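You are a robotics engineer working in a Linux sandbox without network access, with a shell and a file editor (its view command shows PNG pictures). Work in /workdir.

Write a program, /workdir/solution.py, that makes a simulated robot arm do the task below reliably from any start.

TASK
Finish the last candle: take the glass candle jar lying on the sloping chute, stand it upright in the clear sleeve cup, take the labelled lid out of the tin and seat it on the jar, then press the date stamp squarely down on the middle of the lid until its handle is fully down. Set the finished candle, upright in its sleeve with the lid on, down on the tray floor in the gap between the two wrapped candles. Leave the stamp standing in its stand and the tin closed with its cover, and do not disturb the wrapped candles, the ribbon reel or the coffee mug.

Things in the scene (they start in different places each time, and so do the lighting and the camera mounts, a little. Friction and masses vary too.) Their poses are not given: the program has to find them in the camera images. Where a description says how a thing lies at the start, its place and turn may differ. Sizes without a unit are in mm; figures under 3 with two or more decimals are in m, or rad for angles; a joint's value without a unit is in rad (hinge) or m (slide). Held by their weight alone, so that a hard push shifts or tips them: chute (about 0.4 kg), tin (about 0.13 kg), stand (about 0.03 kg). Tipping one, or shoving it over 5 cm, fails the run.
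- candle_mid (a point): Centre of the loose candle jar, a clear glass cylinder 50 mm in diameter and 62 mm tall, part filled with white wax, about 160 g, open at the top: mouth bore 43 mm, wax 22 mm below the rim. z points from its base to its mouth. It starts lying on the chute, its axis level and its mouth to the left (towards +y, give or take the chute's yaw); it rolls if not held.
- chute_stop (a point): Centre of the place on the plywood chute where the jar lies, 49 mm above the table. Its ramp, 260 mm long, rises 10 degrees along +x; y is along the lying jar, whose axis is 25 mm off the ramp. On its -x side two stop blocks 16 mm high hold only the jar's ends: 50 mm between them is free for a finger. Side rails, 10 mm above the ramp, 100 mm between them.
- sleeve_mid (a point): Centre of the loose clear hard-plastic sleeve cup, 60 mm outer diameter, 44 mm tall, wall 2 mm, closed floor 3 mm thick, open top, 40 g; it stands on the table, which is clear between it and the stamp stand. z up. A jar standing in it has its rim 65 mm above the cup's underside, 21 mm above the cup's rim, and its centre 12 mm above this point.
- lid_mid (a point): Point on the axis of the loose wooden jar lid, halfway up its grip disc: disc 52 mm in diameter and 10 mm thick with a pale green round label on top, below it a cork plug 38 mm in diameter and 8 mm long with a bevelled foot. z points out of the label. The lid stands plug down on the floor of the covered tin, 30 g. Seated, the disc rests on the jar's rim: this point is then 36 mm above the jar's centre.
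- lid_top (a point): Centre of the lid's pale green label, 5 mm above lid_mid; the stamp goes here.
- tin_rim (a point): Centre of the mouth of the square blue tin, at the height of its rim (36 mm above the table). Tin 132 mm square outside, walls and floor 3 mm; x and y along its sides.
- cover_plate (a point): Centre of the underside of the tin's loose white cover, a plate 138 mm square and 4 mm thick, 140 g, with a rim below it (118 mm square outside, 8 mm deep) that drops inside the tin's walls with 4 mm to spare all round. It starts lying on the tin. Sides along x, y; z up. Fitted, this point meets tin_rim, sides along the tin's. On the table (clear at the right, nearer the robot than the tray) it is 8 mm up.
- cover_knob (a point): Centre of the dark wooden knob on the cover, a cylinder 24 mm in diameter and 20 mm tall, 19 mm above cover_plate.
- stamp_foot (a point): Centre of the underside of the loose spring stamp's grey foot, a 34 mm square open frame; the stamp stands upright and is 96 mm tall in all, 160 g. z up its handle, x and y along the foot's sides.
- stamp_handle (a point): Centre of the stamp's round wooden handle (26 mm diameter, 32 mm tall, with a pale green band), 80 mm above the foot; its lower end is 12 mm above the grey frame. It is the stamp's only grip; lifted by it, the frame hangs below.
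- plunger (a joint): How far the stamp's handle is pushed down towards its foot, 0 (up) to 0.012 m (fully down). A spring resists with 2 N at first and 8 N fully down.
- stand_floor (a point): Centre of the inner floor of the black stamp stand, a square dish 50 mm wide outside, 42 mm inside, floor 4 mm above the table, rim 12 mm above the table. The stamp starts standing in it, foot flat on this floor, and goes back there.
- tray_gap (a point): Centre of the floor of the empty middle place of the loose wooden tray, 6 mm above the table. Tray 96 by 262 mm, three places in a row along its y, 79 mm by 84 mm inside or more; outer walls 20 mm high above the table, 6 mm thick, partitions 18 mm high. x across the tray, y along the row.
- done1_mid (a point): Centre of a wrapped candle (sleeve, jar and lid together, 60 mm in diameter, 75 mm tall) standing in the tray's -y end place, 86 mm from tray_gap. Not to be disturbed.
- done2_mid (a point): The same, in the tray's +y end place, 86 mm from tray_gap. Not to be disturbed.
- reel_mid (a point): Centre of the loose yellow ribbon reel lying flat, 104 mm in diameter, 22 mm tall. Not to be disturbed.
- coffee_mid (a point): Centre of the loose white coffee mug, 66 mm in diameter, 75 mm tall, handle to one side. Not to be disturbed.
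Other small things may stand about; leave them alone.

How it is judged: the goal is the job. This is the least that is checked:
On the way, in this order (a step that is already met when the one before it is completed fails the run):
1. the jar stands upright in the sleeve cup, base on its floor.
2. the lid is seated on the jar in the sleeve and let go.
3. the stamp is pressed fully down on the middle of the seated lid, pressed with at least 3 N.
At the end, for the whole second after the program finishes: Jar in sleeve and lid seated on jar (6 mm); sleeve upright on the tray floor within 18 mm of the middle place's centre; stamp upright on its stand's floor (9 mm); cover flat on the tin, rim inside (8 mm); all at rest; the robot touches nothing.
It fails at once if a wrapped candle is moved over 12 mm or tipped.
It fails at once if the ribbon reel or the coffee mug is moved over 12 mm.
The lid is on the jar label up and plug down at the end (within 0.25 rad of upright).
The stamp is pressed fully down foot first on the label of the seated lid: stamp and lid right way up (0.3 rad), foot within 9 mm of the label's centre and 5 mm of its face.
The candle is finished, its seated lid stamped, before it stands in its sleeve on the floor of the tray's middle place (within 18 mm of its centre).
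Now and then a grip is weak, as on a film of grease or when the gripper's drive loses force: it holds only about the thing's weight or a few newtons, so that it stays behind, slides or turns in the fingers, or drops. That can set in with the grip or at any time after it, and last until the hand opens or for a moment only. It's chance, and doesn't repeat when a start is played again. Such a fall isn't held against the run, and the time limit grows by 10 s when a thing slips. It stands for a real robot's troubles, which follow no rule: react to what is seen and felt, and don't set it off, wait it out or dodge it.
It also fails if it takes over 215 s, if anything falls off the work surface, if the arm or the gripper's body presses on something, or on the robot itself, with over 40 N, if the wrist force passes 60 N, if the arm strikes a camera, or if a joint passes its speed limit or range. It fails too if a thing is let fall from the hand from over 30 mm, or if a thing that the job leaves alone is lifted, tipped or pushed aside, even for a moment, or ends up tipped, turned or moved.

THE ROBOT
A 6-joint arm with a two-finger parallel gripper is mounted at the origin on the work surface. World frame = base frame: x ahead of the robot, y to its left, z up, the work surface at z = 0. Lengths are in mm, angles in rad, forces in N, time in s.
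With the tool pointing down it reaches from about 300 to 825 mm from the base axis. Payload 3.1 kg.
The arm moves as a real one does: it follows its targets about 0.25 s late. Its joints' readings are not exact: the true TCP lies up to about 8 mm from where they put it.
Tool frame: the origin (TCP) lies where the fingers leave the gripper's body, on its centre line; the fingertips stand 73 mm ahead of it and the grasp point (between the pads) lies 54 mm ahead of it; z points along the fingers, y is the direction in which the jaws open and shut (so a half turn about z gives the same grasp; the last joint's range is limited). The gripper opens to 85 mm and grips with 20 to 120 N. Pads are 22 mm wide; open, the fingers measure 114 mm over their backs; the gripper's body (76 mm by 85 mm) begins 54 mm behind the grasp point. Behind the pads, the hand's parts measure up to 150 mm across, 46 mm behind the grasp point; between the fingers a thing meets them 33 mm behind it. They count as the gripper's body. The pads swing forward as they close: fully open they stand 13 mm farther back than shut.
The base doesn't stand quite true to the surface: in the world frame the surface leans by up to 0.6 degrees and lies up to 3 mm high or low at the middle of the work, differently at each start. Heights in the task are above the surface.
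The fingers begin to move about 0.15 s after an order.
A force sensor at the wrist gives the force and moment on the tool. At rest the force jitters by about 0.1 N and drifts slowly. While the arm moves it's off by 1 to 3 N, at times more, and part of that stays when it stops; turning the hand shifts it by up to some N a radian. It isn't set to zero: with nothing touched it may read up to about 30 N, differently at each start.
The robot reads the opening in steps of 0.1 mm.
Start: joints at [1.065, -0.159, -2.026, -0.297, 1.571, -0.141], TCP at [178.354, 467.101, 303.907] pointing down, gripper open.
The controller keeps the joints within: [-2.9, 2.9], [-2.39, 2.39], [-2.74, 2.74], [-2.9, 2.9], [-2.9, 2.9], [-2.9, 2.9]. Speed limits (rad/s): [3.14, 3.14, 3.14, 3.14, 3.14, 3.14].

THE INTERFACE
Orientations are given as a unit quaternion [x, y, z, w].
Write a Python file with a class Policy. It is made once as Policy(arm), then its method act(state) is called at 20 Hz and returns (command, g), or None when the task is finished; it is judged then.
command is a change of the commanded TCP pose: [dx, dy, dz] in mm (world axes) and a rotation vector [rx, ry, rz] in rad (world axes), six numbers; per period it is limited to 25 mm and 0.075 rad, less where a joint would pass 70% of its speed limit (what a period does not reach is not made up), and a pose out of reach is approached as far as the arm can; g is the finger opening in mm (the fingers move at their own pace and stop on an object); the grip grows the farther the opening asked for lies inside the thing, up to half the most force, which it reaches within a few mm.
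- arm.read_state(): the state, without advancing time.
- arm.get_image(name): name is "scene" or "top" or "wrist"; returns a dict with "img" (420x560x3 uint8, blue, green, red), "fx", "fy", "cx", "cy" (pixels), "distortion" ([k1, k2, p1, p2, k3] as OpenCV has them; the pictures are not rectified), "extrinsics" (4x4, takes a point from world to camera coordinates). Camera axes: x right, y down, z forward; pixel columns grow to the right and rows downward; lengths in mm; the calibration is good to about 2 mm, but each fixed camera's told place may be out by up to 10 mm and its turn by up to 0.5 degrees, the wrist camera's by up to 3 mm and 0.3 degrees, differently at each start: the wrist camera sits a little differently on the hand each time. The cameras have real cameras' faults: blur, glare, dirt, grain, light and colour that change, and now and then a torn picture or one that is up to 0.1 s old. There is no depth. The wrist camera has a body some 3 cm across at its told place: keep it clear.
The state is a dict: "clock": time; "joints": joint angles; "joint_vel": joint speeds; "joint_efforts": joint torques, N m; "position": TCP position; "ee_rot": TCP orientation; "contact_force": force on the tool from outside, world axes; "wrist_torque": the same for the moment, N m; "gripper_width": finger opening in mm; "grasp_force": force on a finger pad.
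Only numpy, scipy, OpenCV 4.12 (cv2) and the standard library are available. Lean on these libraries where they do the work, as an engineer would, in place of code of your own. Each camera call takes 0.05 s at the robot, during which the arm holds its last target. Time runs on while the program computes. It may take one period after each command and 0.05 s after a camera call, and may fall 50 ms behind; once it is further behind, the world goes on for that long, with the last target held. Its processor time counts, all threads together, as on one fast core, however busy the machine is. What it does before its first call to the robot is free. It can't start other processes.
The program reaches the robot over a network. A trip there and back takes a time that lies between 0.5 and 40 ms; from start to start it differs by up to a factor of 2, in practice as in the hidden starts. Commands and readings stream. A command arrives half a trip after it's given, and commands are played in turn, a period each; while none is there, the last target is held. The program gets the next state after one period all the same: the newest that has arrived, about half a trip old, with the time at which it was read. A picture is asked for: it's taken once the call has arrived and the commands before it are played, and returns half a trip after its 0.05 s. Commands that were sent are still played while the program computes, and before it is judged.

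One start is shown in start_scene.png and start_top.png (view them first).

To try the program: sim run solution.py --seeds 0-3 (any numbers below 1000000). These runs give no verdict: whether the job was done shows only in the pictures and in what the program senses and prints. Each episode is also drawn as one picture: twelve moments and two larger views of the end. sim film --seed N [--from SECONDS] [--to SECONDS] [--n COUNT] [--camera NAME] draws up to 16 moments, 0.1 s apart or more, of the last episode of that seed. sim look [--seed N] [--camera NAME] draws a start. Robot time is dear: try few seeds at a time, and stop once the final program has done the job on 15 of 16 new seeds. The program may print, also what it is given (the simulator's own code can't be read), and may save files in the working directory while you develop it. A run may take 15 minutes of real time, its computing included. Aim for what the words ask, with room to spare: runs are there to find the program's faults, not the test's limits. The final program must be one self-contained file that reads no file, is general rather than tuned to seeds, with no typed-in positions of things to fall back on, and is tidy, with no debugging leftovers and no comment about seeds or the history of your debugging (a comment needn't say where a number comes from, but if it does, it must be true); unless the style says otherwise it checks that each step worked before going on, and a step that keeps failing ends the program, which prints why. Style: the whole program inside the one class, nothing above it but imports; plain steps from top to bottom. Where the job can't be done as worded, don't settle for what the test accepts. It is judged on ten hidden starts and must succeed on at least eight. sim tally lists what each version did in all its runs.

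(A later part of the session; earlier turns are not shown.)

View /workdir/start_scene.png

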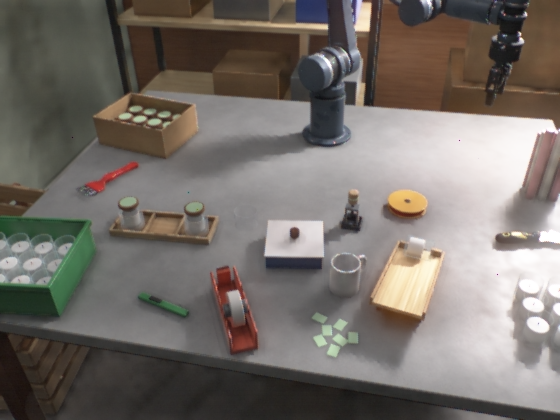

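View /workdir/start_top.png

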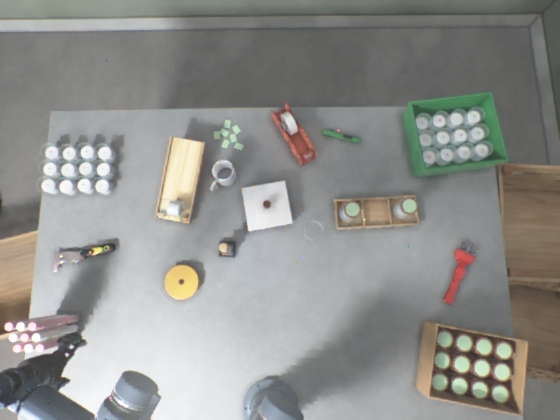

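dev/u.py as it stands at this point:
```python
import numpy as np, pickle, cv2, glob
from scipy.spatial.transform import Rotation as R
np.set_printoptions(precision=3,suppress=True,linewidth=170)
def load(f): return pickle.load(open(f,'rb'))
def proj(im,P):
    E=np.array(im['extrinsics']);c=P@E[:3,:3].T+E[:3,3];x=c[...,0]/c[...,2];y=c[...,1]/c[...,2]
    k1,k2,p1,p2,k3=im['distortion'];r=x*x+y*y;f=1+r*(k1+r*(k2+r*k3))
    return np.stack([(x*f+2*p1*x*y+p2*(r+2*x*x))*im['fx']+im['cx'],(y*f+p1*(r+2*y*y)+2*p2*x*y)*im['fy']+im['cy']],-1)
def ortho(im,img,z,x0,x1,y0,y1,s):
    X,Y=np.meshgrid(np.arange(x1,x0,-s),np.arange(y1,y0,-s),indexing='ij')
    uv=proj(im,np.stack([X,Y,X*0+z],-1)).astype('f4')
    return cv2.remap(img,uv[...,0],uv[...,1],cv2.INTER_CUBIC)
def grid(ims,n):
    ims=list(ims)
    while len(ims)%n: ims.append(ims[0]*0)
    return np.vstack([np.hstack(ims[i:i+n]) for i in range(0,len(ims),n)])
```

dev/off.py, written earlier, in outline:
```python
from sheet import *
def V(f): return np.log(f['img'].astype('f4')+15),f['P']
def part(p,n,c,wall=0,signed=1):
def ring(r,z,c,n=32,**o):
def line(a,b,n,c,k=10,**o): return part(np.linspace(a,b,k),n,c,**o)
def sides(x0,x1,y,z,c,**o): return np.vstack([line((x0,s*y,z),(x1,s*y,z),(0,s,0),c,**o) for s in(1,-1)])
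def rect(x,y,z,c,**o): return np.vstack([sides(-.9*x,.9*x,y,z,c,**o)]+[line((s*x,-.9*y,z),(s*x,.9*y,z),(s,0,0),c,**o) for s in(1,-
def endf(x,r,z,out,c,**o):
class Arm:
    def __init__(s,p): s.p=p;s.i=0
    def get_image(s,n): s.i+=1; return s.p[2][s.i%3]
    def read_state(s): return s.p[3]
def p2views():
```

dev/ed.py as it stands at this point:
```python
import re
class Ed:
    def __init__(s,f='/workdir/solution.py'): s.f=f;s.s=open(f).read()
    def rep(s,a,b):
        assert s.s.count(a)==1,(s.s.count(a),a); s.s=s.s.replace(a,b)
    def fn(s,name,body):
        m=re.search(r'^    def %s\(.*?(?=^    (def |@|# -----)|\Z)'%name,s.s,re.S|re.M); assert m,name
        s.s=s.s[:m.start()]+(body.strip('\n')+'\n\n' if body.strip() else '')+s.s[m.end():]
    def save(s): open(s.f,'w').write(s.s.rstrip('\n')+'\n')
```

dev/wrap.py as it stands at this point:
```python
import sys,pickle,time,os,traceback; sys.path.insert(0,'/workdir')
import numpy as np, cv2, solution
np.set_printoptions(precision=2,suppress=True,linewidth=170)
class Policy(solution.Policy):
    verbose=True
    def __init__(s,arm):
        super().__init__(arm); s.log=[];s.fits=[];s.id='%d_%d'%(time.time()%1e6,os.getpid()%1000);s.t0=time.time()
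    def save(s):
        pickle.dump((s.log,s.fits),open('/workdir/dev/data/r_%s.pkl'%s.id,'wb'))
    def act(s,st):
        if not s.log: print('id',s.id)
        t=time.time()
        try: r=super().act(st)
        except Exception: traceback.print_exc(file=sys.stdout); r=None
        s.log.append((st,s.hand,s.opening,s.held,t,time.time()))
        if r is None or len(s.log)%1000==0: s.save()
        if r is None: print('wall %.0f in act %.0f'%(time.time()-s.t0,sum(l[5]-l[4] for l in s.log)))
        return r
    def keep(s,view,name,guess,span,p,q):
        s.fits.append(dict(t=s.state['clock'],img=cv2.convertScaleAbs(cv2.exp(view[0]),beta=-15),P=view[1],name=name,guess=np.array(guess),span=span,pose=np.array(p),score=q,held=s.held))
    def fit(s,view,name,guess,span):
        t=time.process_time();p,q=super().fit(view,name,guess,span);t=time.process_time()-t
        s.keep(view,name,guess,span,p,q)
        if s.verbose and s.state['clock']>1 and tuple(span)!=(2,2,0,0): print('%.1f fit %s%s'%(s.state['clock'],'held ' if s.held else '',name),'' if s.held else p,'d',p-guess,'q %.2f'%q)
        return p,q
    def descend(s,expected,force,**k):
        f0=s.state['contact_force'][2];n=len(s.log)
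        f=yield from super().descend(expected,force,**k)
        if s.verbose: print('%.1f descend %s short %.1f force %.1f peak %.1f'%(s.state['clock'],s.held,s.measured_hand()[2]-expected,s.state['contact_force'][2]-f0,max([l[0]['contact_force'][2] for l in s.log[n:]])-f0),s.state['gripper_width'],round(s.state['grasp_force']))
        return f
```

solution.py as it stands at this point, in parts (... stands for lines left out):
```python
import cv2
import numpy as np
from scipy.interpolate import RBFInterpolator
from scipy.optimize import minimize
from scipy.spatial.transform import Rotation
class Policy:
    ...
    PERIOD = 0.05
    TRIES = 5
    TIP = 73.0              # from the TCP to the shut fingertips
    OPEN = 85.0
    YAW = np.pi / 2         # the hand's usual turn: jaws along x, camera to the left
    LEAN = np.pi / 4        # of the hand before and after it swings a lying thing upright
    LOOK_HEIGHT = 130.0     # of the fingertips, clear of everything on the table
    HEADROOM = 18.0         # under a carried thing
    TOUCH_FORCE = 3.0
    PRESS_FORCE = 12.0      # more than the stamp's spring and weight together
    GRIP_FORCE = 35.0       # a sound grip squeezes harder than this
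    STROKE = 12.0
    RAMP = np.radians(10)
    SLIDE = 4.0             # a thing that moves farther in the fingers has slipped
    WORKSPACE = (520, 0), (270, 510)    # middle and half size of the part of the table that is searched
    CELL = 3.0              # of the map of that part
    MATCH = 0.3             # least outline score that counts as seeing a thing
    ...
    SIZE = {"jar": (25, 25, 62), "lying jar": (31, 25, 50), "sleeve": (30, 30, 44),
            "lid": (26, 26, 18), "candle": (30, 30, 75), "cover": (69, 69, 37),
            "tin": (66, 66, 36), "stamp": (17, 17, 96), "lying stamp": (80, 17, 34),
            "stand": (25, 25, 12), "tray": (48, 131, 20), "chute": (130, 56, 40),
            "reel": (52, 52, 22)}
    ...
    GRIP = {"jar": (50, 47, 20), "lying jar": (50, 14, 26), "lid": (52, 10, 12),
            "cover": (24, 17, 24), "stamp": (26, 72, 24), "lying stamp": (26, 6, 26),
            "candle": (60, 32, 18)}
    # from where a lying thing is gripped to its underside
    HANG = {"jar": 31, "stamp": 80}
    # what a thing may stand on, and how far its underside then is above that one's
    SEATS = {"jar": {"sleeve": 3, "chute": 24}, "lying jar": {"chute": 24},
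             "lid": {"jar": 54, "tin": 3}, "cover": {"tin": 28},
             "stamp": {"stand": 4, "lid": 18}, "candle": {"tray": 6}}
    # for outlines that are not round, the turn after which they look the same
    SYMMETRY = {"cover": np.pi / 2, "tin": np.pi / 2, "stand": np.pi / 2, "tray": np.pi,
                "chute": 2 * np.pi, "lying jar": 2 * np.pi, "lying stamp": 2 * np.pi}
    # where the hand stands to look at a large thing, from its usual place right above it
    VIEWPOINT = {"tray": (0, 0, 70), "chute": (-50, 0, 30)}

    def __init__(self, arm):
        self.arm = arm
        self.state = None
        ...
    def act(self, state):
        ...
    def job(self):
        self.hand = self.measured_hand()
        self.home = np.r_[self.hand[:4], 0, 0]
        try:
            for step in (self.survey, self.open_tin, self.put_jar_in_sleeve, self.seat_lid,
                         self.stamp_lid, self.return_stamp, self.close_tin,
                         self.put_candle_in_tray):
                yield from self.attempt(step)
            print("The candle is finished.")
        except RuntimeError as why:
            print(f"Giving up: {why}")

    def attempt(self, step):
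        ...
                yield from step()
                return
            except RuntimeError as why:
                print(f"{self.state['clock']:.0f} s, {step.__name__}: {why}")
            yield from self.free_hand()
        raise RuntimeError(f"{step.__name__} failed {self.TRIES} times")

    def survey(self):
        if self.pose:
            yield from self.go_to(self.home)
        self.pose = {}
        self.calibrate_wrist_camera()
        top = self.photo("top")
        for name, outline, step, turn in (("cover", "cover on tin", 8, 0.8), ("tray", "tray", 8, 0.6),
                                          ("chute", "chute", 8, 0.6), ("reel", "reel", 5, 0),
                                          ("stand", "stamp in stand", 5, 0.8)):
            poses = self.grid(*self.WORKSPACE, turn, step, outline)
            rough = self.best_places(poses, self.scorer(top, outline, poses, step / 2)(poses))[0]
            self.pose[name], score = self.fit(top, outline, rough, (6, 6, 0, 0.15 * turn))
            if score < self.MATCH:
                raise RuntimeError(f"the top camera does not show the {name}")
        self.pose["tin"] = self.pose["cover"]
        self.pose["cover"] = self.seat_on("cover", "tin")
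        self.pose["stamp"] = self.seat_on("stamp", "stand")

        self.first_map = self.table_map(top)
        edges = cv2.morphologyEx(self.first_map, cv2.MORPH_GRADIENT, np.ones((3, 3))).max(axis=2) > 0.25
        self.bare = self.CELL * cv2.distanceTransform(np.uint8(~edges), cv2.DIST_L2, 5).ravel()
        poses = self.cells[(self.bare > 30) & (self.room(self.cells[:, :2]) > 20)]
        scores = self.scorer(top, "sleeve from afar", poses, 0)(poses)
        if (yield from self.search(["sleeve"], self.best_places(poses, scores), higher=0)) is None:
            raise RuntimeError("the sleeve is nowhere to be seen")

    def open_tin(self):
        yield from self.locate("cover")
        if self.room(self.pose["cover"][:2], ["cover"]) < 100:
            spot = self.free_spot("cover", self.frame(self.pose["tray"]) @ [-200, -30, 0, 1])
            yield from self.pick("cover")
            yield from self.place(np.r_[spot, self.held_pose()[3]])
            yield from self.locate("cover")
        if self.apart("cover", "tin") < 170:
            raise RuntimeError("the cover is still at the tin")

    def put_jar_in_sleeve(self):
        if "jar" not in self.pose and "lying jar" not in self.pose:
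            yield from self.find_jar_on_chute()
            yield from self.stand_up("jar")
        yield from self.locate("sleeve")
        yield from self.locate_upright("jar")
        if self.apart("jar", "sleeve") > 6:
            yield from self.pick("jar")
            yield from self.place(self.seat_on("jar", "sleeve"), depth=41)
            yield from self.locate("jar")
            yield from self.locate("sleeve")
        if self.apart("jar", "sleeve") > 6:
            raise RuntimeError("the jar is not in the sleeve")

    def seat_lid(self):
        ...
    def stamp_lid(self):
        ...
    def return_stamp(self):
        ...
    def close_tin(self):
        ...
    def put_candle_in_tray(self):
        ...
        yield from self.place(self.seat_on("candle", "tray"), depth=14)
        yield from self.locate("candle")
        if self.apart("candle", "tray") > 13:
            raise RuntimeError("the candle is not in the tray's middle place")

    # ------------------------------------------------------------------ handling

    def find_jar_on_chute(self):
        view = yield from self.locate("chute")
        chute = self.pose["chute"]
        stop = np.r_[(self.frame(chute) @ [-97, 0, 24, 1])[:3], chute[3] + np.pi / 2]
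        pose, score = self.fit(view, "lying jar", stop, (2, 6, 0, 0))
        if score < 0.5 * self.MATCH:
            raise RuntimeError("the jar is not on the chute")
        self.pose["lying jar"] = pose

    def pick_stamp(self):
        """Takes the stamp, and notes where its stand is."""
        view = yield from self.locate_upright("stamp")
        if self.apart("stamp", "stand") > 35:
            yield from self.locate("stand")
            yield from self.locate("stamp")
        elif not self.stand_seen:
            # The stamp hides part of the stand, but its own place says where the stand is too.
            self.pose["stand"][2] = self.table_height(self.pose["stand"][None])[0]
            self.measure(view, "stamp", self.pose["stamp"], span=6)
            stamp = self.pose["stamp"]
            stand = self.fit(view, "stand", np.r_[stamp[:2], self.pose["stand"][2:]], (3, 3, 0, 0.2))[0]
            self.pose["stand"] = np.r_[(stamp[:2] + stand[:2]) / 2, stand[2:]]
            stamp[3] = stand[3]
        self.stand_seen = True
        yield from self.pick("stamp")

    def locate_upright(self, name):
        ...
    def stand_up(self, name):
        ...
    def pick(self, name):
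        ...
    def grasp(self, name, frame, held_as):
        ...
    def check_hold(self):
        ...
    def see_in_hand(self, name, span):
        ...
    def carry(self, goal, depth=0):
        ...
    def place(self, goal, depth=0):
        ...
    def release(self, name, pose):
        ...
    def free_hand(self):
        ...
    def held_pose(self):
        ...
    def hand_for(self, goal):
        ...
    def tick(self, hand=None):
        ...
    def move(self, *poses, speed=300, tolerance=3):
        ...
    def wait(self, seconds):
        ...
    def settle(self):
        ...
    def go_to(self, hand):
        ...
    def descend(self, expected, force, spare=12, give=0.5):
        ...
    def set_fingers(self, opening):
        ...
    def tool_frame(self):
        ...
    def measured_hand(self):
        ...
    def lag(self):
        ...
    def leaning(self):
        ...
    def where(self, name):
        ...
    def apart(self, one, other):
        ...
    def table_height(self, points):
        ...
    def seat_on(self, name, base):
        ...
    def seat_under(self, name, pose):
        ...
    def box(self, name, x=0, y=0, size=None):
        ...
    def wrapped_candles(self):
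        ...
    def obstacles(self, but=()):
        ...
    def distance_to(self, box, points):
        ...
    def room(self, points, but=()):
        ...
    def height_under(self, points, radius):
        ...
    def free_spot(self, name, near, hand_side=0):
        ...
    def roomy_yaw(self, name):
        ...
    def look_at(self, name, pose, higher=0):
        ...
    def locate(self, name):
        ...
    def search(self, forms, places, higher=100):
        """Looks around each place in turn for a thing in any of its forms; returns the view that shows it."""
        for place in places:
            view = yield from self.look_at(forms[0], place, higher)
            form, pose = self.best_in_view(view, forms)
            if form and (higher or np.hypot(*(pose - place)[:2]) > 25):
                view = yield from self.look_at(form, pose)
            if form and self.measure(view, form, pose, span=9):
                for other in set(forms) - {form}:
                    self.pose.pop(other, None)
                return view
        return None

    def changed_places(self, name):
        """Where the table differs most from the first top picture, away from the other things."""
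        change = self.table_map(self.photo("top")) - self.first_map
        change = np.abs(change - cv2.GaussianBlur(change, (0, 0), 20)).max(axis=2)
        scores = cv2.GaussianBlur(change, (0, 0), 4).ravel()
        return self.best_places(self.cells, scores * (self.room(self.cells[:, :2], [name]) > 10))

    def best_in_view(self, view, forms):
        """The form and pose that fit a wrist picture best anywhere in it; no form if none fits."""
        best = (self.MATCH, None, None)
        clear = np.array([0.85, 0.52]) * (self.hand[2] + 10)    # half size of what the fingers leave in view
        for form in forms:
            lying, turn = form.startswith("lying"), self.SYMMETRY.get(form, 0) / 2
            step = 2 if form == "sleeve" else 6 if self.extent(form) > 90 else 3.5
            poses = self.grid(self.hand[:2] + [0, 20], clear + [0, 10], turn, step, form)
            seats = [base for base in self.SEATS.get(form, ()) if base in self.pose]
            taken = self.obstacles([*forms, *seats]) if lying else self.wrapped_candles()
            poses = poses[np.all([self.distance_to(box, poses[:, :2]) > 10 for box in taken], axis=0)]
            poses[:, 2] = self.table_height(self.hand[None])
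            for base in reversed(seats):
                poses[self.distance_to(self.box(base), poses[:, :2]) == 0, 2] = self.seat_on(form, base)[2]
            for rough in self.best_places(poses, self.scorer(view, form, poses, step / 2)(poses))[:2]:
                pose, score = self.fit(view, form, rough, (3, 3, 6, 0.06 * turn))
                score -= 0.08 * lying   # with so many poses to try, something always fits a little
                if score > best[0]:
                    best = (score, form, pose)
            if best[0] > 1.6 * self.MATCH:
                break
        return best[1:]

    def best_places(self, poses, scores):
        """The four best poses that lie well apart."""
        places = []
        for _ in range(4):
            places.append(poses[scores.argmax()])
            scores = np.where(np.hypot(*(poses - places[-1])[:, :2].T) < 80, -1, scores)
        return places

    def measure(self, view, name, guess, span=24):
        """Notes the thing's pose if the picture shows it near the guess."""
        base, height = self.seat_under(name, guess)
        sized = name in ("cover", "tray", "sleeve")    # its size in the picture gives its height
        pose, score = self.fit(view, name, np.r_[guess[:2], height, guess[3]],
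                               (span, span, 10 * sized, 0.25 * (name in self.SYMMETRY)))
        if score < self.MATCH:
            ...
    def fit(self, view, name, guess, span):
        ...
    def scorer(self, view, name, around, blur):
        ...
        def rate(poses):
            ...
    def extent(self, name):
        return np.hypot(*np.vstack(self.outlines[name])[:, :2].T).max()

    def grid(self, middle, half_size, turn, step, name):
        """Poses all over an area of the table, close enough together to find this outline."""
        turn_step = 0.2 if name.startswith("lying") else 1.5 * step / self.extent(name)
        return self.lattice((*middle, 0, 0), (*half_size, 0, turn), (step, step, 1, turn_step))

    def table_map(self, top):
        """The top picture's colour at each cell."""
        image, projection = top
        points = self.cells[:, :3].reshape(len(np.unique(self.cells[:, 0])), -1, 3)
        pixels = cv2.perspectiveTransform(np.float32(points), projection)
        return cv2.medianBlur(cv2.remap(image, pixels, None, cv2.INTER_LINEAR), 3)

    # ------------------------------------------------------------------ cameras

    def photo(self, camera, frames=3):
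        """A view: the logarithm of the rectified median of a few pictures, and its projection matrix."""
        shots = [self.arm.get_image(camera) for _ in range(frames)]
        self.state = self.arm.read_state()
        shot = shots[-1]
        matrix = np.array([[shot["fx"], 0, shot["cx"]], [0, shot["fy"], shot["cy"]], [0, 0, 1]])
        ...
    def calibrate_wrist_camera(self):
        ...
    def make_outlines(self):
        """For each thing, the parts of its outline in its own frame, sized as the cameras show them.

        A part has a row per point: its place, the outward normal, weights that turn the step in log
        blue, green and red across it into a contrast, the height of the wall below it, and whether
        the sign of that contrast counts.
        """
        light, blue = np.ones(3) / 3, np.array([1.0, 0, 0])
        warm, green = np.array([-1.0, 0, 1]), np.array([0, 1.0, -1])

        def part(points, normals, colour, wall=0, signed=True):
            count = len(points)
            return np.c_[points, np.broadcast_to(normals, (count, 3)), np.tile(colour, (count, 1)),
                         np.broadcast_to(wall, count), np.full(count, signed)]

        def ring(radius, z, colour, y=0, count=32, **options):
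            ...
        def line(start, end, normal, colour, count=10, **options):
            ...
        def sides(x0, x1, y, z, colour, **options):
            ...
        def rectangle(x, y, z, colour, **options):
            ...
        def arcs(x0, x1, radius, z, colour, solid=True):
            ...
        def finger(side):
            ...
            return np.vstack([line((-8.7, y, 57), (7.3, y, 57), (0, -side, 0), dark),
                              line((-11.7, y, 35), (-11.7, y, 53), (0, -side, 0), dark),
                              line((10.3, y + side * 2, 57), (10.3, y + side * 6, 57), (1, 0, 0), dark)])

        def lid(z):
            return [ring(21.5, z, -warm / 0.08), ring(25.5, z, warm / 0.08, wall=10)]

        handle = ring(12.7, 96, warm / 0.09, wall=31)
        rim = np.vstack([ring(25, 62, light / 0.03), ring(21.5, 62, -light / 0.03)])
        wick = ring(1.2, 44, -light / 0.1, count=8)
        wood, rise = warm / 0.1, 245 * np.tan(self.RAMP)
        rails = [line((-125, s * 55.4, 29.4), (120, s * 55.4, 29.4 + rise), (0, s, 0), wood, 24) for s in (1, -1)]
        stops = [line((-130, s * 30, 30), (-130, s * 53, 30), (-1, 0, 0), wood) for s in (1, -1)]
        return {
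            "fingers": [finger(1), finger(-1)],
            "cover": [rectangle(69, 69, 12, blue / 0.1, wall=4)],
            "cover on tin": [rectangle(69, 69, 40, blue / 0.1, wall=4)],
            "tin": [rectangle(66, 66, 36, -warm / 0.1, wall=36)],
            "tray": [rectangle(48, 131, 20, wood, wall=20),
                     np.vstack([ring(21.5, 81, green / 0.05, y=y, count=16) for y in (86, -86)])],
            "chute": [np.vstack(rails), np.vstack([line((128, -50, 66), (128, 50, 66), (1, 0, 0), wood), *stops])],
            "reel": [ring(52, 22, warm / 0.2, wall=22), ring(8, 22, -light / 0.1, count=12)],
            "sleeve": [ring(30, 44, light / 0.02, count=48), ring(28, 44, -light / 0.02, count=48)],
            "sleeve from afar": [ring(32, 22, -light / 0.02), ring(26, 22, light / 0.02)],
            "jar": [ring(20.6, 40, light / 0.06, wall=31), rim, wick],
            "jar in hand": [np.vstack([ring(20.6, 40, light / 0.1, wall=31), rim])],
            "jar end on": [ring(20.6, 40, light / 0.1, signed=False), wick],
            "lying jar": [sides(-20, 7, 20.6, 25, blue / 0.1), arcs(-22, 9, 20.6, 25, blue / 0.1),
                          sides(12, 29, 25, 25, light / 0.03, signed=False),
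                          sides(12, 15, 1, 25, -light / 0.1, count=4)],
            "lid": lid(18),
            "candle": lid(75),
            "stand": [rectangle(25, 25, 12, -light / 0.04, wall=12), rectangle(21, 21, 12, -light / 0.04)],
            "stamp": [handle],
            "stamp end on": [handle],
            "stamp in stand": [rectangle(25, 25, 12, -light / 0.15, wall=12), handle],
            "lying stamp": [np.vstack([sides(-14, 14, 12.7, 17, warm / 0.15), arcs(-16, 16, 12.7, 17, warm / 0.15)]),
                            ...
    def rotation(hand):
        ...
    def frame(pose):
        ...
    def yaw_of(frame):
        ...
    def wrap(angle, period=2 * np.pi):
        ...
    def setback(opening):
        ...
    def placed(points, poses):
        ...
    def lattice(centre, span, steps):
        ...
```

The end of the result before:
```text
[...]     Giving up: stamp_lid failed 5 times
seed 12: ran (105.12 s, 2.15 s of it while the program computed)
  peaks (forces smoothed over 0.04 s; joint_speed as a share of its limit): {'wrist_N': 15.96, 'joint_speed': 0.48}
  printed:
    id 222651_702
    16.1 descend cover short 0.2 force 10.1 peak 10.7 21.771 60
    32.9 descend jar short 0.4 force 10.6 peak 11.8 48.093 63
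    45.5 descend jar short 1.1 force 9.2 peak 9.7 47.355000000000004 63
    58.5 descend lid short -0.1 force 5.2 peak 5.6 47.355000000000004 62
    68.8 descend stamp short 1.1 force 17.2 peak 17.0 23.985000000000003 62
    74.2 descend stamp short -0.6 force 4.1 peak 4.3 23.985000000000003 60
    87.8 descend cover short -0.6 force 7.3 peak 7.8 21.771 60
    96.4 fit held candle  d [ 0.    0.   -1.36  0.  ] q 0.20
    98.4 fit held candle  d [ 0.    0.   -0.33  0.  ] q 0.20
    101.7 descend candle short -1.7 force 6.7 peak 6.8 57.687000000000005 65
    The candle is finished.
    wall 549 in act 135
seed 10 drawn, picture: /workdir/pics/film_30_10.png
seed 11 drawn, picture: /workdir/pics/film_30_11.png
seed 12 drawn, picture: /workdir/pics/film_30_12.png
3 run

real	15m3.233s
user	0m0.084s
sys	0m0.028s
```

```bash
cd /workdir/dev; rm -f data/r_222651_705.pkl; cd ..; cat > dev/probe4.py <<'E'
import numpy as np, pickle, time, os
class Policy:
    def __init__(s,arm): s.arm=arm
    def act(s,st):
        pics=[('start',n,s.arm.get_image(n),s.arm.read_state()) for n in ['wrist']*3+['top']*6+['scene']*3]
        name='%d_%d'%(time.time()%1e6,os.getpid());print(name)
        pickle.dump(([(st,)],pics),open('/workdir/dev/data/p4_%s.pkl'%name,'wb'))
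E
sim run dev/probe4.py --seeds 9-28 | grep -E "^seed [0-9]+:|^    [0-9]" | paste - - | awk '{print $2,$NF}' | tr '\n' ' '; cd dev; python3 - <<'E'
from u import *
T=[]
for f in sorted(glob.glob('data/p4_*')):
    t=[p[2] for p in load(f)[1] if p[1]=='top'];o=ortho(t[0],np.median([i['img'] for i in t[:3]],0).astype('u1'),20,250,850,-480,480,2.4)
    cv2.putText(o,f[8:-4],(0,245),0,.4,(0,0,255));T.append(o)
cv2.imwrite('a.png',grid(T,4))
E
```

View /workdir/dev/a.png

```text
9: 223596_24262 10: 223587_24263 11: 223586_24265 12: 223587_24267 13: 223615_25586 14: 223616_25637 15: 223617_25668 16: 223625_25961 17: 223642_28083 18: 223643_28112 19: 223644_28162 20: 223652_28476 21: 223671_30530 22: 223671_30561 23: 223671_30630 24: 223678_31000 25: 223694_924 26: 223694_927 27: 223693_933 28: 223701_1092
```

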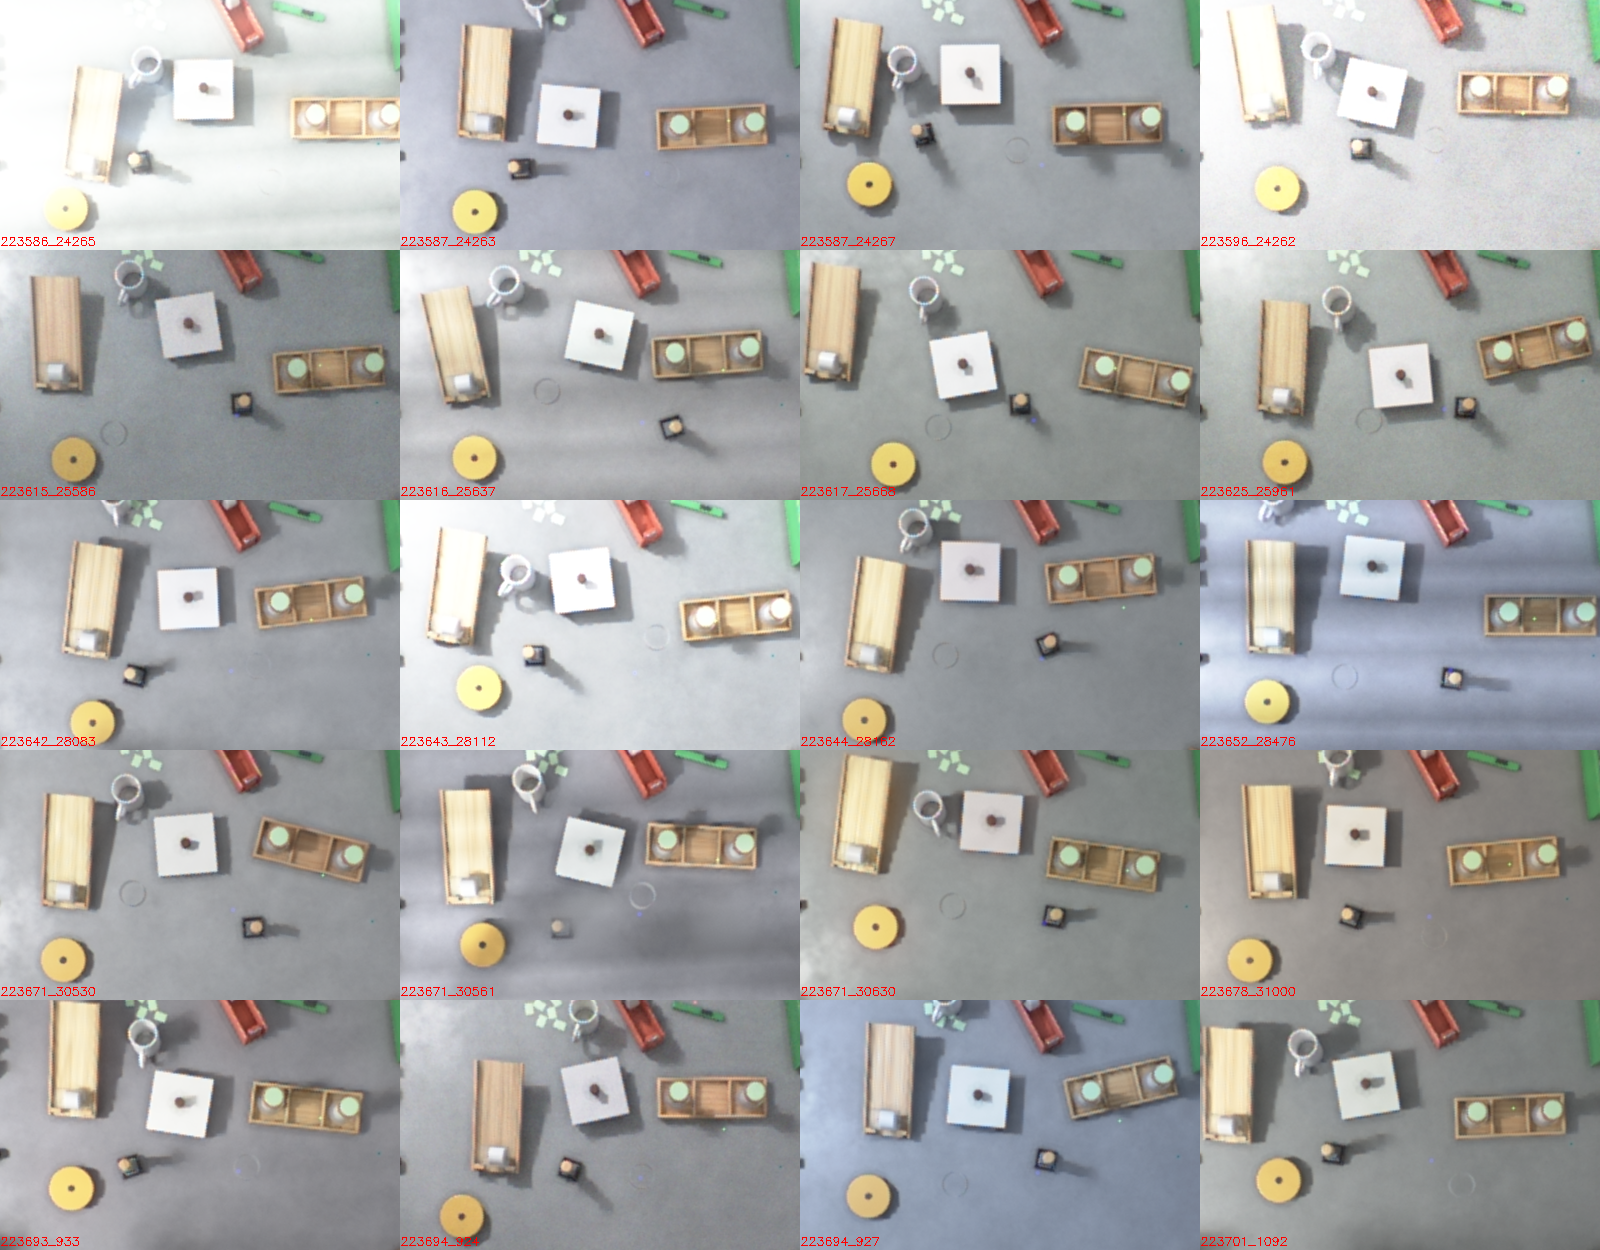

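```bash
cd /workdir/dev; cat > t7.py <<'E'
from off import *
from multiprocessing import Pool
class A:
    def __init__(s,p): s.p=p;s.i=0
    def get_image(s,n): s.i+=1; return [q[2] for q in s.p if q[1]==n][s.i%3]
    def read_state(s): return s.p[0][3]
def mv(p,y): p=p.copy();p[:,1]+=y;return p
S.outlines['cover on tin']=[rect(69,69,40,B/.05,wall=4),ring(12,65,-L/.1,12,wall=20)]
S.outlines['tray']=[rect(48,131,20,W/.1,wall=20),np.vstack([mv(ring(21.5,81,-W/.08,16),y) for y in(86,-86)])]
def one(f):
    S.arm=A(load(f)[1]);o=f[5:-4].ljust(16);P={}
    for cam in('top','scene'):
        v=S.photo(cam);o+=' ||'
        for n,step,turn in(("cover on tin",8,.8),("tray",8,.6),("chute",8,.6),("reel",5,0)):
            poses=S.grid(*S.WORKSPACE,turn,step,n);b=S.best_places(poses,S.scorer(v,n,poses,step/2)(poses))
            (p,q),(p2,q2)=[S.fit(v,n,x,(6,6,0,.15*turn)) for x in b[:2]]
            o+=' %s %.2f/%.2f'%(n[:2],q,q2)
            if cam=='top':P[n]=p
            else:o+='(%d)'%np.hypot(*(p-P[n])[:2])
    return o
with Pool(4) as p: print('\n'.join(p.map(one,sorted(glob.glob('data/p4_*')+glob.glob('data/p1_*')))))
E
OPENCV_FOR_THREADS_NUM=1 OMP_NUM_THREADS=1 python3 t7.py
```

```text
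p1_00            || co 0.78/0.43 tr 0.59/0.21 ch 0.55/0.37 re 0.65/0.37 || co 0.78/0.30(25) tr 0.27/0.23(70) ch 0.49/0.39(27) re 0.66/0.25(23)
p1_01            || co 0.85/0.46 tr 0.62/0.26 ch 0.58/0.39 re 0.70/0.35 || co 0.82/0.45(9) tr 0.42/0.23(17) ch 0.42/0.39(146) re 0.64/0.26(8)
p1_02            || co 0.69/0.34 tr 0.63/0.21 ch 0.50/0.38 re 0.67/0.37 || co 0.82/0.35(28) tr 0.45/0.20(23) ch 0.39/0.37(156) re 0.55/0.30(41)
p1_03            || co 0.80/0.34 tr 0.59/0.20 ch 0.58/0.38 re 0.68/0.34 || co 0.79/0.40(11) tr 0.25/0.22(100) ch 0.45/0.42(29) re 0.64/0.31(14)
p1_04            || co 0.81/0.45 tr 0.63/0.23 ch 0.57/0.32 re 0.68/0.36 || co 0.79/0.40(9) tr 0.25/0.43(313) ch 0.45/0.34(16) re 0.68/0.35(23)
p1_05            || co 0.82/0.39 tr 0.62/0.28 ch 0.57/0.34 re 0.69/0.37 || co 0.80/0.38(5) tr 0.45/0.30(6) ch 0.45/0.35(14) re 0.60/0.31(2)
p1_06            || co 0.75/0.38 tr 0.51/0.22 ch 0.50/0.30 re 0.68/0.39 || co 0.84/0.42(4) tr 0.28/0.43(376) ch 0.46/0.35(3) re 0.70/0.35(12)
p1_07            || co 0.84/0.44 tr 0.64/0.24 ch 0.57/0.30 re 0.68/0.36 || co 0.81/0.35(13) tr 0.23/0.27(357) ch 0.46/0.32(14) re 0.67/0.27(19)
p4_223586_24265  || co 0.72/0.33 tr 0.52/0.19 ch 0.36/0.22 re 0.42/0.28 || co 0.82/0.42(12) tr 0.44/0.22(9) ch 0.43/0.39(86) re 0.60/0.36(13)
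p4_223587_24263  || co 0.83/0.33 tr 0.64/0.27 ch 0.61/0.29 re 0.67/0.38 || co 0.82/0.39(10) tr 0.25/0.23(313) ch 0.49/0.32(14) re 0.68/0.31(8)
p4_223587_24267  || co 0.82/0.44 tr 0.61/0.24 ch 0.64/0.35 re 0.71/0.31 || co 0.77/0.43(12) tr 0.24/0.23(339) ch 0.56/0.34(23) re 0.68/0.38(20)
p4_223596_24262  || co 0.76/0.42 tr 0.55/0.19 ch 0.42/0.29 re 0.58/0.35 || co 0.84/0.41(9) tr 0.46/0.27(8) ch 0.42/0.33(7) re 0.68/0.34(12)
p4_223615_25586  || co 0.82/0.40 tr 0.59/0.24 ch 0.54/0.30 re 0.68/0.38 || co 0.80/0.45(9) tr 0.24/0.22(391) ch 0.52/0.34(5) re 0.68/0.31(9)
p4_223616_25637  || co 0.82/0.40 tr 0.59/0.22 ch 0.53/0.36 re 0.66/0.40 || co 0.82/0.33(6) tr 0.44/0.23(6) ch 0.45/0.36(11) re 0.68/0.38(9)
p4_223617_25668  || co 0.84/0.44 tr 0.61/0.29 ch 0.57/0.28 re 0.68/0.32 || co 0.78/0.35(8) tr 0.24/0.37(375) ch 0.48/0.28(8) re 0.61/0.34(9)
p4_223625_25961  || co 0.84/0.45 tr 0.60/0.21 ch 0.59/0.41 re 0.69/0.33 || co 0.78/0.35(26) tr 0.24/0.39(326) ch 0.42/0.36(31) re 0.60/0.30(24)
p4_223642_28083  || co 0.82/0.41 tr 0.61/0.24 ch 0.55/0.33 re 0.66/0.34 || co 0.75/0.33(19) tr 0.23/0.43(301) ch 0.48/0.33(24) re 0.63/0.26(18)
p4_223643_28112  || co 0.73/0.43 tr 0.60/0.26 ch 0.45/0.27 re 0.58/0.35 || co 0.82/0.39(11) tr 0.27/0.41(412) ch 0.44/0.35(19) re 0.68/0.31(15)
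p4_223644_28162  || co 0.83/0.39 tr 0.61/0.25 ch 0.58/0.41 re 0.67/0.34 || co 0.81/0.40(18) tr 0.25/0.24(36) ch 0.43/0.40(157) re 0.64/0.36(23)
p4_223652_28476  || co 0.83/0.35 tr 0.57/0.25 ch 0.58/0.40 re 0.68/0.34 || co 0.82/0.43(6) tr 0.42/0.22(10) ch 0.48/0.42(26) re 0.67/0.33(14)
p4_223671_30530  || co 0.84/0.37 tr 0.64/0.25 ch 0.59/0.39 re 0.68/0.35 || co 0.74/0.36(16) tr 0.38/0.19(15) ch 0.34/0.25(17) re 0.43/0.26(19)
p4_223671_30561  || co 0.84/0.39 tr 0.61/0.28 ch 0.52/0.39 re 0.70/0.36 || co 0.82/0.46(12) tr 0.27/0.22(65) ch 0.39/0.29(125) re 0.61/0.27(11)
p4_223671_30630  || co 0.83/0.39 tr 0.64/0.23 ch 0.41/0.32 re 0.64/0.34 || co 0.81/0.40(16) tr 0.46/0.21(18) ch 0.50/0.35(17) re 0.69/0.32(14)
p4_223678_31000  || co 0.85/0.38 tr 0.64/0.27 ch 0.60/0.33 re 0.65/0.35 || co 0.81/0.39(14) tr 0.23/0.21(303) ch 0.50/0.31(17) re 0.62/0.29(16)
p4_223693_933    || co 0.83/0.40 tr 0.63/0.23 ch 0.55/0.32 re 0.67/0.36 || co 0.66/0.40(12) tr 0.45/0.26(18) ch 0.53/0.28(19) re 0.55/0.33(12)
p4_223694_924    || co 0.84/0.50 tr 0.60/0.22 ch 0.59/0.35 re 0.69/0.39 || co 0.79/0.46(13) tr 0.27/0.25(304) ch 0.46/0.33(19) re 0.65/0.33(12)
p4_223694_927    || co 0.83/0.37 tr 0.60/0.22 ch 0.62/0.37 re 0.68/0.37 || co 0.82/0.36(24) tr 0.27/0.42(308) ch 0.53/0.33(28) re 0.68/0.34(19)
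p4_223701_1092   || co 0.83/0.37 tr 0.61/0.23 ch 0.52/0.29 re 0.67/0.35 || co 0.83/0.38(1) tr 0.25/0.21(346) ch 0.51/0.31(9) re 0.66/0.31(2)
```

```bash
cd /workdir/dev; python3 - <<'E'
from ed import Ed
e=Ed()
e.fn('survey','''
    def survey(self):
        """Finds the large things with the fixed cameras."""
        self.calibrate_wrist_camera()
        top = self.photo("top")
        for name, outline, turn in (("tin", "covered tin", 0.8), ("tray", "tray", 0.6),
                                    ("chute", "chute", 0.6), ("reel", "reel", 0)):
            poses = self.grid(*self.WORKSPACE, turn, 8, outline)
            pose, score = self.best_of(top, outline, poses, 8, rise=0)
            if score < self.MATCH:
                pose, score = self.best_of(self.photo("scene"), outline, poses, 8, rise=0)
            if score < self.MATCH:
                raise RuntimeError(f"the fixed cameras do not show the {name}")
            self.pose[name] = pose
        self.pose["cover"] = self.seat_on("cover", "tin")
        self.first_map = self.table_map(top)
        edges = cv2.morphologyEx(self.first_map, cv2.MORPH_GRADIENT, np.ones((3, 3))).max(axis=2) > 0.25
        self.bare = self.CELL * cv2.distanceTransform(np.uint8(~edges), cv2.DIST_L2, 5).ravel()

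    def sweep(self):
        """Finds the small things with the wrist camera, going over the free table from the middle outwards."""
        points = self.cells[:, :2]
        middle = np.mean([self.pose[name][:2] for name in ("tin", "tray", "reel")], axis=0)
        unseen = np.exp(-(np.linalg.norm(points - middle, axis=1) / 250) ** 2)
        unseen *= (self.room(points) > 30) & (np.hypot(*points.T) > 370)
        window = np.array([220, 150])
        for _ in range(6):
            gain = cv2.blur(self.as_map(unseen), tuple(np.int32(window[::-1] / self.CELL)), borderType=0)
            centre = self.cells[gain.argmax()]
            unseen[np.all(np.abs(points - centre[:2]) < window / 2, axis=1)] = 0
            view = yield from self.look_at("sleeve", centre - [0, 25, 0, 0], higher=55)
            for name, outline in (("sleeve", "sleeve"), ("stand", "stamp in stand")):
                if name not in self.pose:
                    form, pose = self.best_in_view(view, [outline])
                    if form:
                        self.pose[name] = pose
            if "sleeve" in self.pose and "stand" in self.pose:
                self.pose["stamp"] = self.seat_on("stamp", "stand")
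                return
        raise RuntimeError("the sleeve or the stamp is nowhere to be seen")
''')
e.rep('(self.survey, self.open_tin, self.put_jar_in_sleeve, self.seat_lid,\n                         self.stamp_lid, self.return_stamp, self.close_tin,\n                         self.put_candle_in_tray)',
 '(self.survey, self.sweep, self.open_tin, self.put_jar_in_sleeve, self.seat_lid,\n                         self.stamp_lid, self.return_stamp, self.close_tin, self.put_candle_in_tray)')
e.rep('''        """Finds the large things with the fixed cameras."""
''','''        """Finds the large things with the fixed cameras."""
        yield from self.wait(0.5 * self.failures)
''')
e.fn('search','''
    def search(self, forms, places):
        """Looks around each place in turn for a thing in any of its forms; returns the view that shows it."""
        for place in places:
            form, pose = self.best_in_view((yield from self.look_at(forms[0], place, higher=100)), forms)
            if form:
                view = yield from self.look_at(form, pose)
                if self.measure(view, form, pose, span=9):
                    for other in set(forms) - {form}:
                        self.pose.pop(other, None)
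                    return view
        return None
''')
e.fn('best_in_view','''
    def best_in_view(self, view, forms):
        """The form and pose that fit a wrist picture best anywhere in it; no form if none fits."""
        best = (self.MATCH, None, None)
        clear = np.array([0.85, 0.55]) * (self.hand[2] + 10)    # half size of what the fingers leave in view
        for form in forms:
            step = 2 if form == "sleeve" else 6 if self.extent(form) > 90 else 3.5
            poses = self.grid(self.hand[:2] + [0, 20], clear, self.SYMMETRY.get(form, 0) / 2, step, form)
            seats = [base for base in self.SEATS.get(form, ()) if base in self.pose]
            taken = self.obstacles([*forms, *seats, "jar", "sleeve"])
            if form in ("cover", "lid", "tin", "tray", "chute"):    # these may lie under or on the others
                taken = self.wrapped_candles()
            poses = poses[np.all([self.distance_to(box, poses[:, :2]) > 10 for box in taken], axis=0)]
            if len(poses) == 0:
                continue
            poses[:, 2] = self.table_height(self.hand[None])
            for base in reversed(seats):
                poses[self.distance_to(self.box(base), poses[:, :2]) == 0, 2] = self.seat_on(form, base)[2]
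            pose, score = self.best_of(view, form, poses, step, rise=9 if form in ("sleeve", "cover") else 3)
            if form in self.SYMMETRY:   # with so many turns to try, something always fits a little
                score -= 0.08
            if score > best[0]:
                best = (score, form, pose)
            if best[0] > 1.6 * self.MATCH:
                break
        return best[1:]

    def best_of(self, view, name, poses, step, rise):
        """Fits an outline closely at the most promising of many poses; returns the best pose and its score."""
        places = self.best_places(poses, self.scorer(view, name, poses, step / 2)(poses))
        span = (step, step, rise, 0.12 * (np.ptp(poses[:, 3]) > 0))
        return max((self.fit(view, name, place, span) for place in places), key=lambda fitted: fitted[1])
''')
e.fn('table_map','''
    def table_map(self, top):
        """The top picture's colour at each cell."""
        image, projection = top
        pixels = cv2.perspectiveTransform(np.float32(self.as_map(self.cells[:, :3])), projection)
        return cv2.medianBlur(cv2.remap(image, pixels, None, cv2.INTER_LINEAR), 3)

    def as_map(self, per_cell):
        return per_cell.reshape(len(np.unique(self.cells[:, 0])), -1, *per_cell.shape[1:])
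''')
e.rep('borderType=0','borderType=cv2.BORDER_CONSTANT')
e.rep('''"stand": np.pi / 2, "tray": np.pi,
                "chute": 2 * np.pi, "lying jar"''','''"stand": np.pi / 2, "stamp in stand": np.pi / 2,
                "tray": np.pi, "chute": 2 * np.pi, "lying jar"''')
e.rep('''"cover on tin": [rectangle(69, 69, 40, blue / 0.1, wall=4)]''','''"covered tin": [rectangle(69, 69, 40, blue / 0.05, wall=4), ring(12, 65, -light / 0.1, count=12, wall=20)]''')
e.rep('ring(21.5, 81, green / 0.05','ring(21.5, 81, -warm / 0.08')
e.rep('wood, rise = warm / 0.1,','wood, rise = warm / 0.07,')
e.rep('''            "sleeve from afar": [ring(32, 22, -light / 0.02), ring(26, 22, light / 0.02)],
''','')
e.rep('ring(12.7, 96, warm / 0.09','ring(12.7, 96, yellow / 0.05')
e.rep('warm, green = np.array([-1.0, 0, 1]), np.array([0, 1.0, -1])','warm, yellow, green = np.array([-1.0, 0, 1]), np.array([-1.0, 1, 0]), np.array([0, 1.0, -1])')
e.rep('12.7, 17, warm / 0.15), arcs(-16, 16, 12.7, 17, warm / 0.15)','12.7, 17, yellow / 0.08), arcs(-16, 16, 12.7, 17, yellow / 0.08)')
e.rep('rectangle(25, 25, 12, -light / 0.15, wall=12), handle','rectangle(25, 25, 12, -light / 0.07, wall=12), handle')
e.rep('''            yield from self.find_jar_on_chute()
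            yield from self.stand_up("jar")
''','''            if (yield from self.find_jar_on_chute()):
                yield from self.stand_up("jar")
''')
e.fn('find_jar_on_chute','''
    def find_jar_on_chute(self):
        """Whether the jar is seen lying against the chute's stop blocks."""
        view = yield from self.locate("chute")
        chute = self.pose["chute"]
        stop = np.r_[(self.frame(chute) @ [-97, 0, 24, 1])[:3], chute[3] + np.pi / 2]
        self.pose["lying jar"], score = self.fit(view, "lying jar", stop, (2, 6, 0, 0))
        return score > self.MATCH
''')
e.rep('''            self.pose["stand"][2] = self.table_height''','''            self.pose["stand"][2] = self.table_height''')
e.save()
e=Ed('wrap.py')
e.rep("        s.keep(view,name,guess,span,p,q)\n","        if tuple(span)!=(2,2,0,0) and not s.quiet: s.keep(view,name,guess,span,p,q)\n")
e.rep("if s.verbose and s.state['clock']>1 and","if s.verbose and not s.quiet and s.state['clock']>1 and")
e.rep("    verbose=True\n","""    verbose=True;quiet=False
    def best_of(s,view,name,*a,**k):
        s.quiet=True;p,q=super().best_of(view,name,*a,**k);s.quiet=False;s.keep(view,name,p,(9,9,0,0),p,q)
        print('%.1f best %s'%(s.state['clock'],name),p,'%.2f'%q,'hand',s.hand[:3]);return p,q
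""")
e.save()
E
cat > t8.py <<'E'
from off import *
import time
from t7 import A
E
sed -i 's/^with Pool/if __name__=="__main__":\n  with Pool/' t7.py; cat > t8.py <<'E'
from off import *
import solution,time
class A:
    def __init__(s,p): s.p=p;s.i=0;s.tag='s0'
    def L(s,n): return [q for q in s.p if q[1]==n and q[0] in('start',s.tag)]
    def get_image(s,n): s.i+=1; return s.L(n)[s.i%3][2]
    def read_state(s): return s.L('wrist')[-1][3]
for f in sorted(glob.glob('data/p1_*'))+sorted(glob.glob('data/p4_*'))[:6]:
    a=A(load(f)[1]);P=solution.Policy(a);P.failures=0;t=time.time();list(P.survey());o=f[5:-4]+' %.1fs'%(time.time()-t)
    def la(name,pose,higher=0):
        global o; o+=' (%d,%d)'%tuple(pose[:2]);return None;yield
    P.look_at=la;biv=P.best_in_view;P.best_in_view=lambda *a:(None,None)
    try: list(P.sweep())
    except RuntimeError: pass
    print(o)
    if 'p1' in f:
      o='      '
      for a.tag in('s0','s1','s2'):
        v=P.photo('wrist');c=P.state['position']
        for n,step,rise in(('sleeve',2,9),('stamp in stand',3.5,3)):
            poses=P.grid(c[:2]+[20,0],(100,170),P.SYMMETRY.get(n,0)/2,step,n);poses=poses[P.room(poses[:,:2])>10]
            p,q=P.best_of(v,n,poses,step,rise);o+=' %s(%d,%d) %.2f'%(n[:2],p[0],p[1],q)
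        o+=' |'
      print(o)
F=[(r,f) for r,f in allfits('r_22') if f['name']=='stamp' and f['t']>1 and f['score']>.2]
print(np.sort([S.fit(V(f),'stamp',f['pose'],(2,2,0,0))[1] for r,f in F if not f['held'] and f['pose'][0]>100]).round(2))
print(np.sort([S.fit(V(f),'stamp',f['pose'],(2,2,0,0))[1] for r,f in F if f['held']]).round(2))
E
python3 t8.py
```

```text
p1_00 3.1s (466,119) (463,-112) (682,146) (442,-259) (379,38) (682,-28)
       sl(528,228) 0.13 st(438,302) 0.13 | sl(425,149) 0.70 st(467,-76) 0.43 | sl(502,-79) 0.22 st(466,-73) 0.29 |
p1_01 3.8s (475,83) (442,-181) (682,65) (451,-64) (682,-82) (445,-328)
       sl(490,202) 0.19 st(461,207) 0.13 | sl(410,133) 0.61 st(434,-48) 0.55 | sl(470,-97) 0.16 st(436,-77) 0.11 |
p1_02 3.8s (469,35) (478,-112) (490,164) (424,-259) (682,-166) (682,137)
       sl(626,195) 0.24 st(605,112) 0.22 | sl(422,74) 0.55 st(506,-124) 0.58 | sl(489,-115) 0.15 st(507,-123) 0.59 |
p1_03 3.7s (478,-106) (457,74) (682,-100) (448,-253) (682,86) (394,-73)
       sl(541,156) 0.15 st(440,155) 0.16 | sl(447,-138) 0.45 st(399,129) 0.65 | sl(448,-139) 0.38 st(449,-144) 0.13 |
p1_04 3.5s (478,-10) (475,140) (601,-115) (421,-157) (427,-304) (682,-118)
       sl(509,126) 0.22 st(515,113) 0.48 | sl(517,-132) 0.53 st(515,114) 0.53 | sl(518,-131) 0.48 st(465,-338) 0.14 |
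p1_05 3.1s (475,89) (463,-103) (682,131) (433,-250) (682,-76) (388,47)
       sl(452,155) 0.48 st(455,256) 0.29 | sl(451,155) 0.35 st(486,-157) 0.38 | sl(525,-145) 0.17 st(489,-153) 0.46 |
p1_06 3.0s (505,-58) (451,92) (682,-88) (454,-205) (472,242) (682,-235)
       sl(464,111) 0.15 st(443,298) 0.17 | sl(495,-116) 0.62 st(486,80) 0.60 | sl(497,-115) 0.66 st(456,-154) 0.13 |
p1_07 3.1s (478,-82) (421,68) (682,-124) (403,-229) (553,218) (682,26)
       sl(497,376) 0.12 st(585,152) 0.14 | sl(432,-149) 0.13 st(447,-136) 0.50 | sl(481,-122) 0.17 st(450,-150) 0.21 |
p4_223586_24265 3.8s (469,-100) (472,50) (430,-247) (682,-205) (682,83) (421,143)
p4_223587_24263 3.4s (478,-58) (433,107) (682,-82) (391,-205) (682,80) (682,-229)
p4_223587_24267 3.3s (475,-1) (466,149) (682,-127) (463,-148) (682,170) (370,-295)
p4_223596_24262 2.8s (478,-64) (445,86) (442,-211) (682,-64) (682,143) (463,230)
p4_223615_25586 2.4s (475,-43) (472,107) (460,-190) (679,-166) (682,149) (463,257)
p4_223616_25637 2.3s (466,44) (457,-103) (616,149) (412,-250) (397,194) (682,-169)
[0.2  0.25 0.27 0.43 0.48 0.52 0.52 0.53 0.53 0.53 0.54 0.54 0.54 0.54 0.54 0.54 0.55 0.59 0.6  0.62 0.62 0.64 0.65 0.65 0.65 0.65 0.65]
[0.35 0.35 0.37 0.37 0.38 0.38 0.38 0.38 0.39 0.39 0.4  0.4  0.4  0.4  0.4  0.4  0.41 0.41 0.41 0.41 0.41 0.41 0.44 0.44 0.54 0.54 0.56 0.56 0.57 0.57 0.58 0.58 0.59
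 0.59 0.59 0.6  0.6  0.6 ]
```

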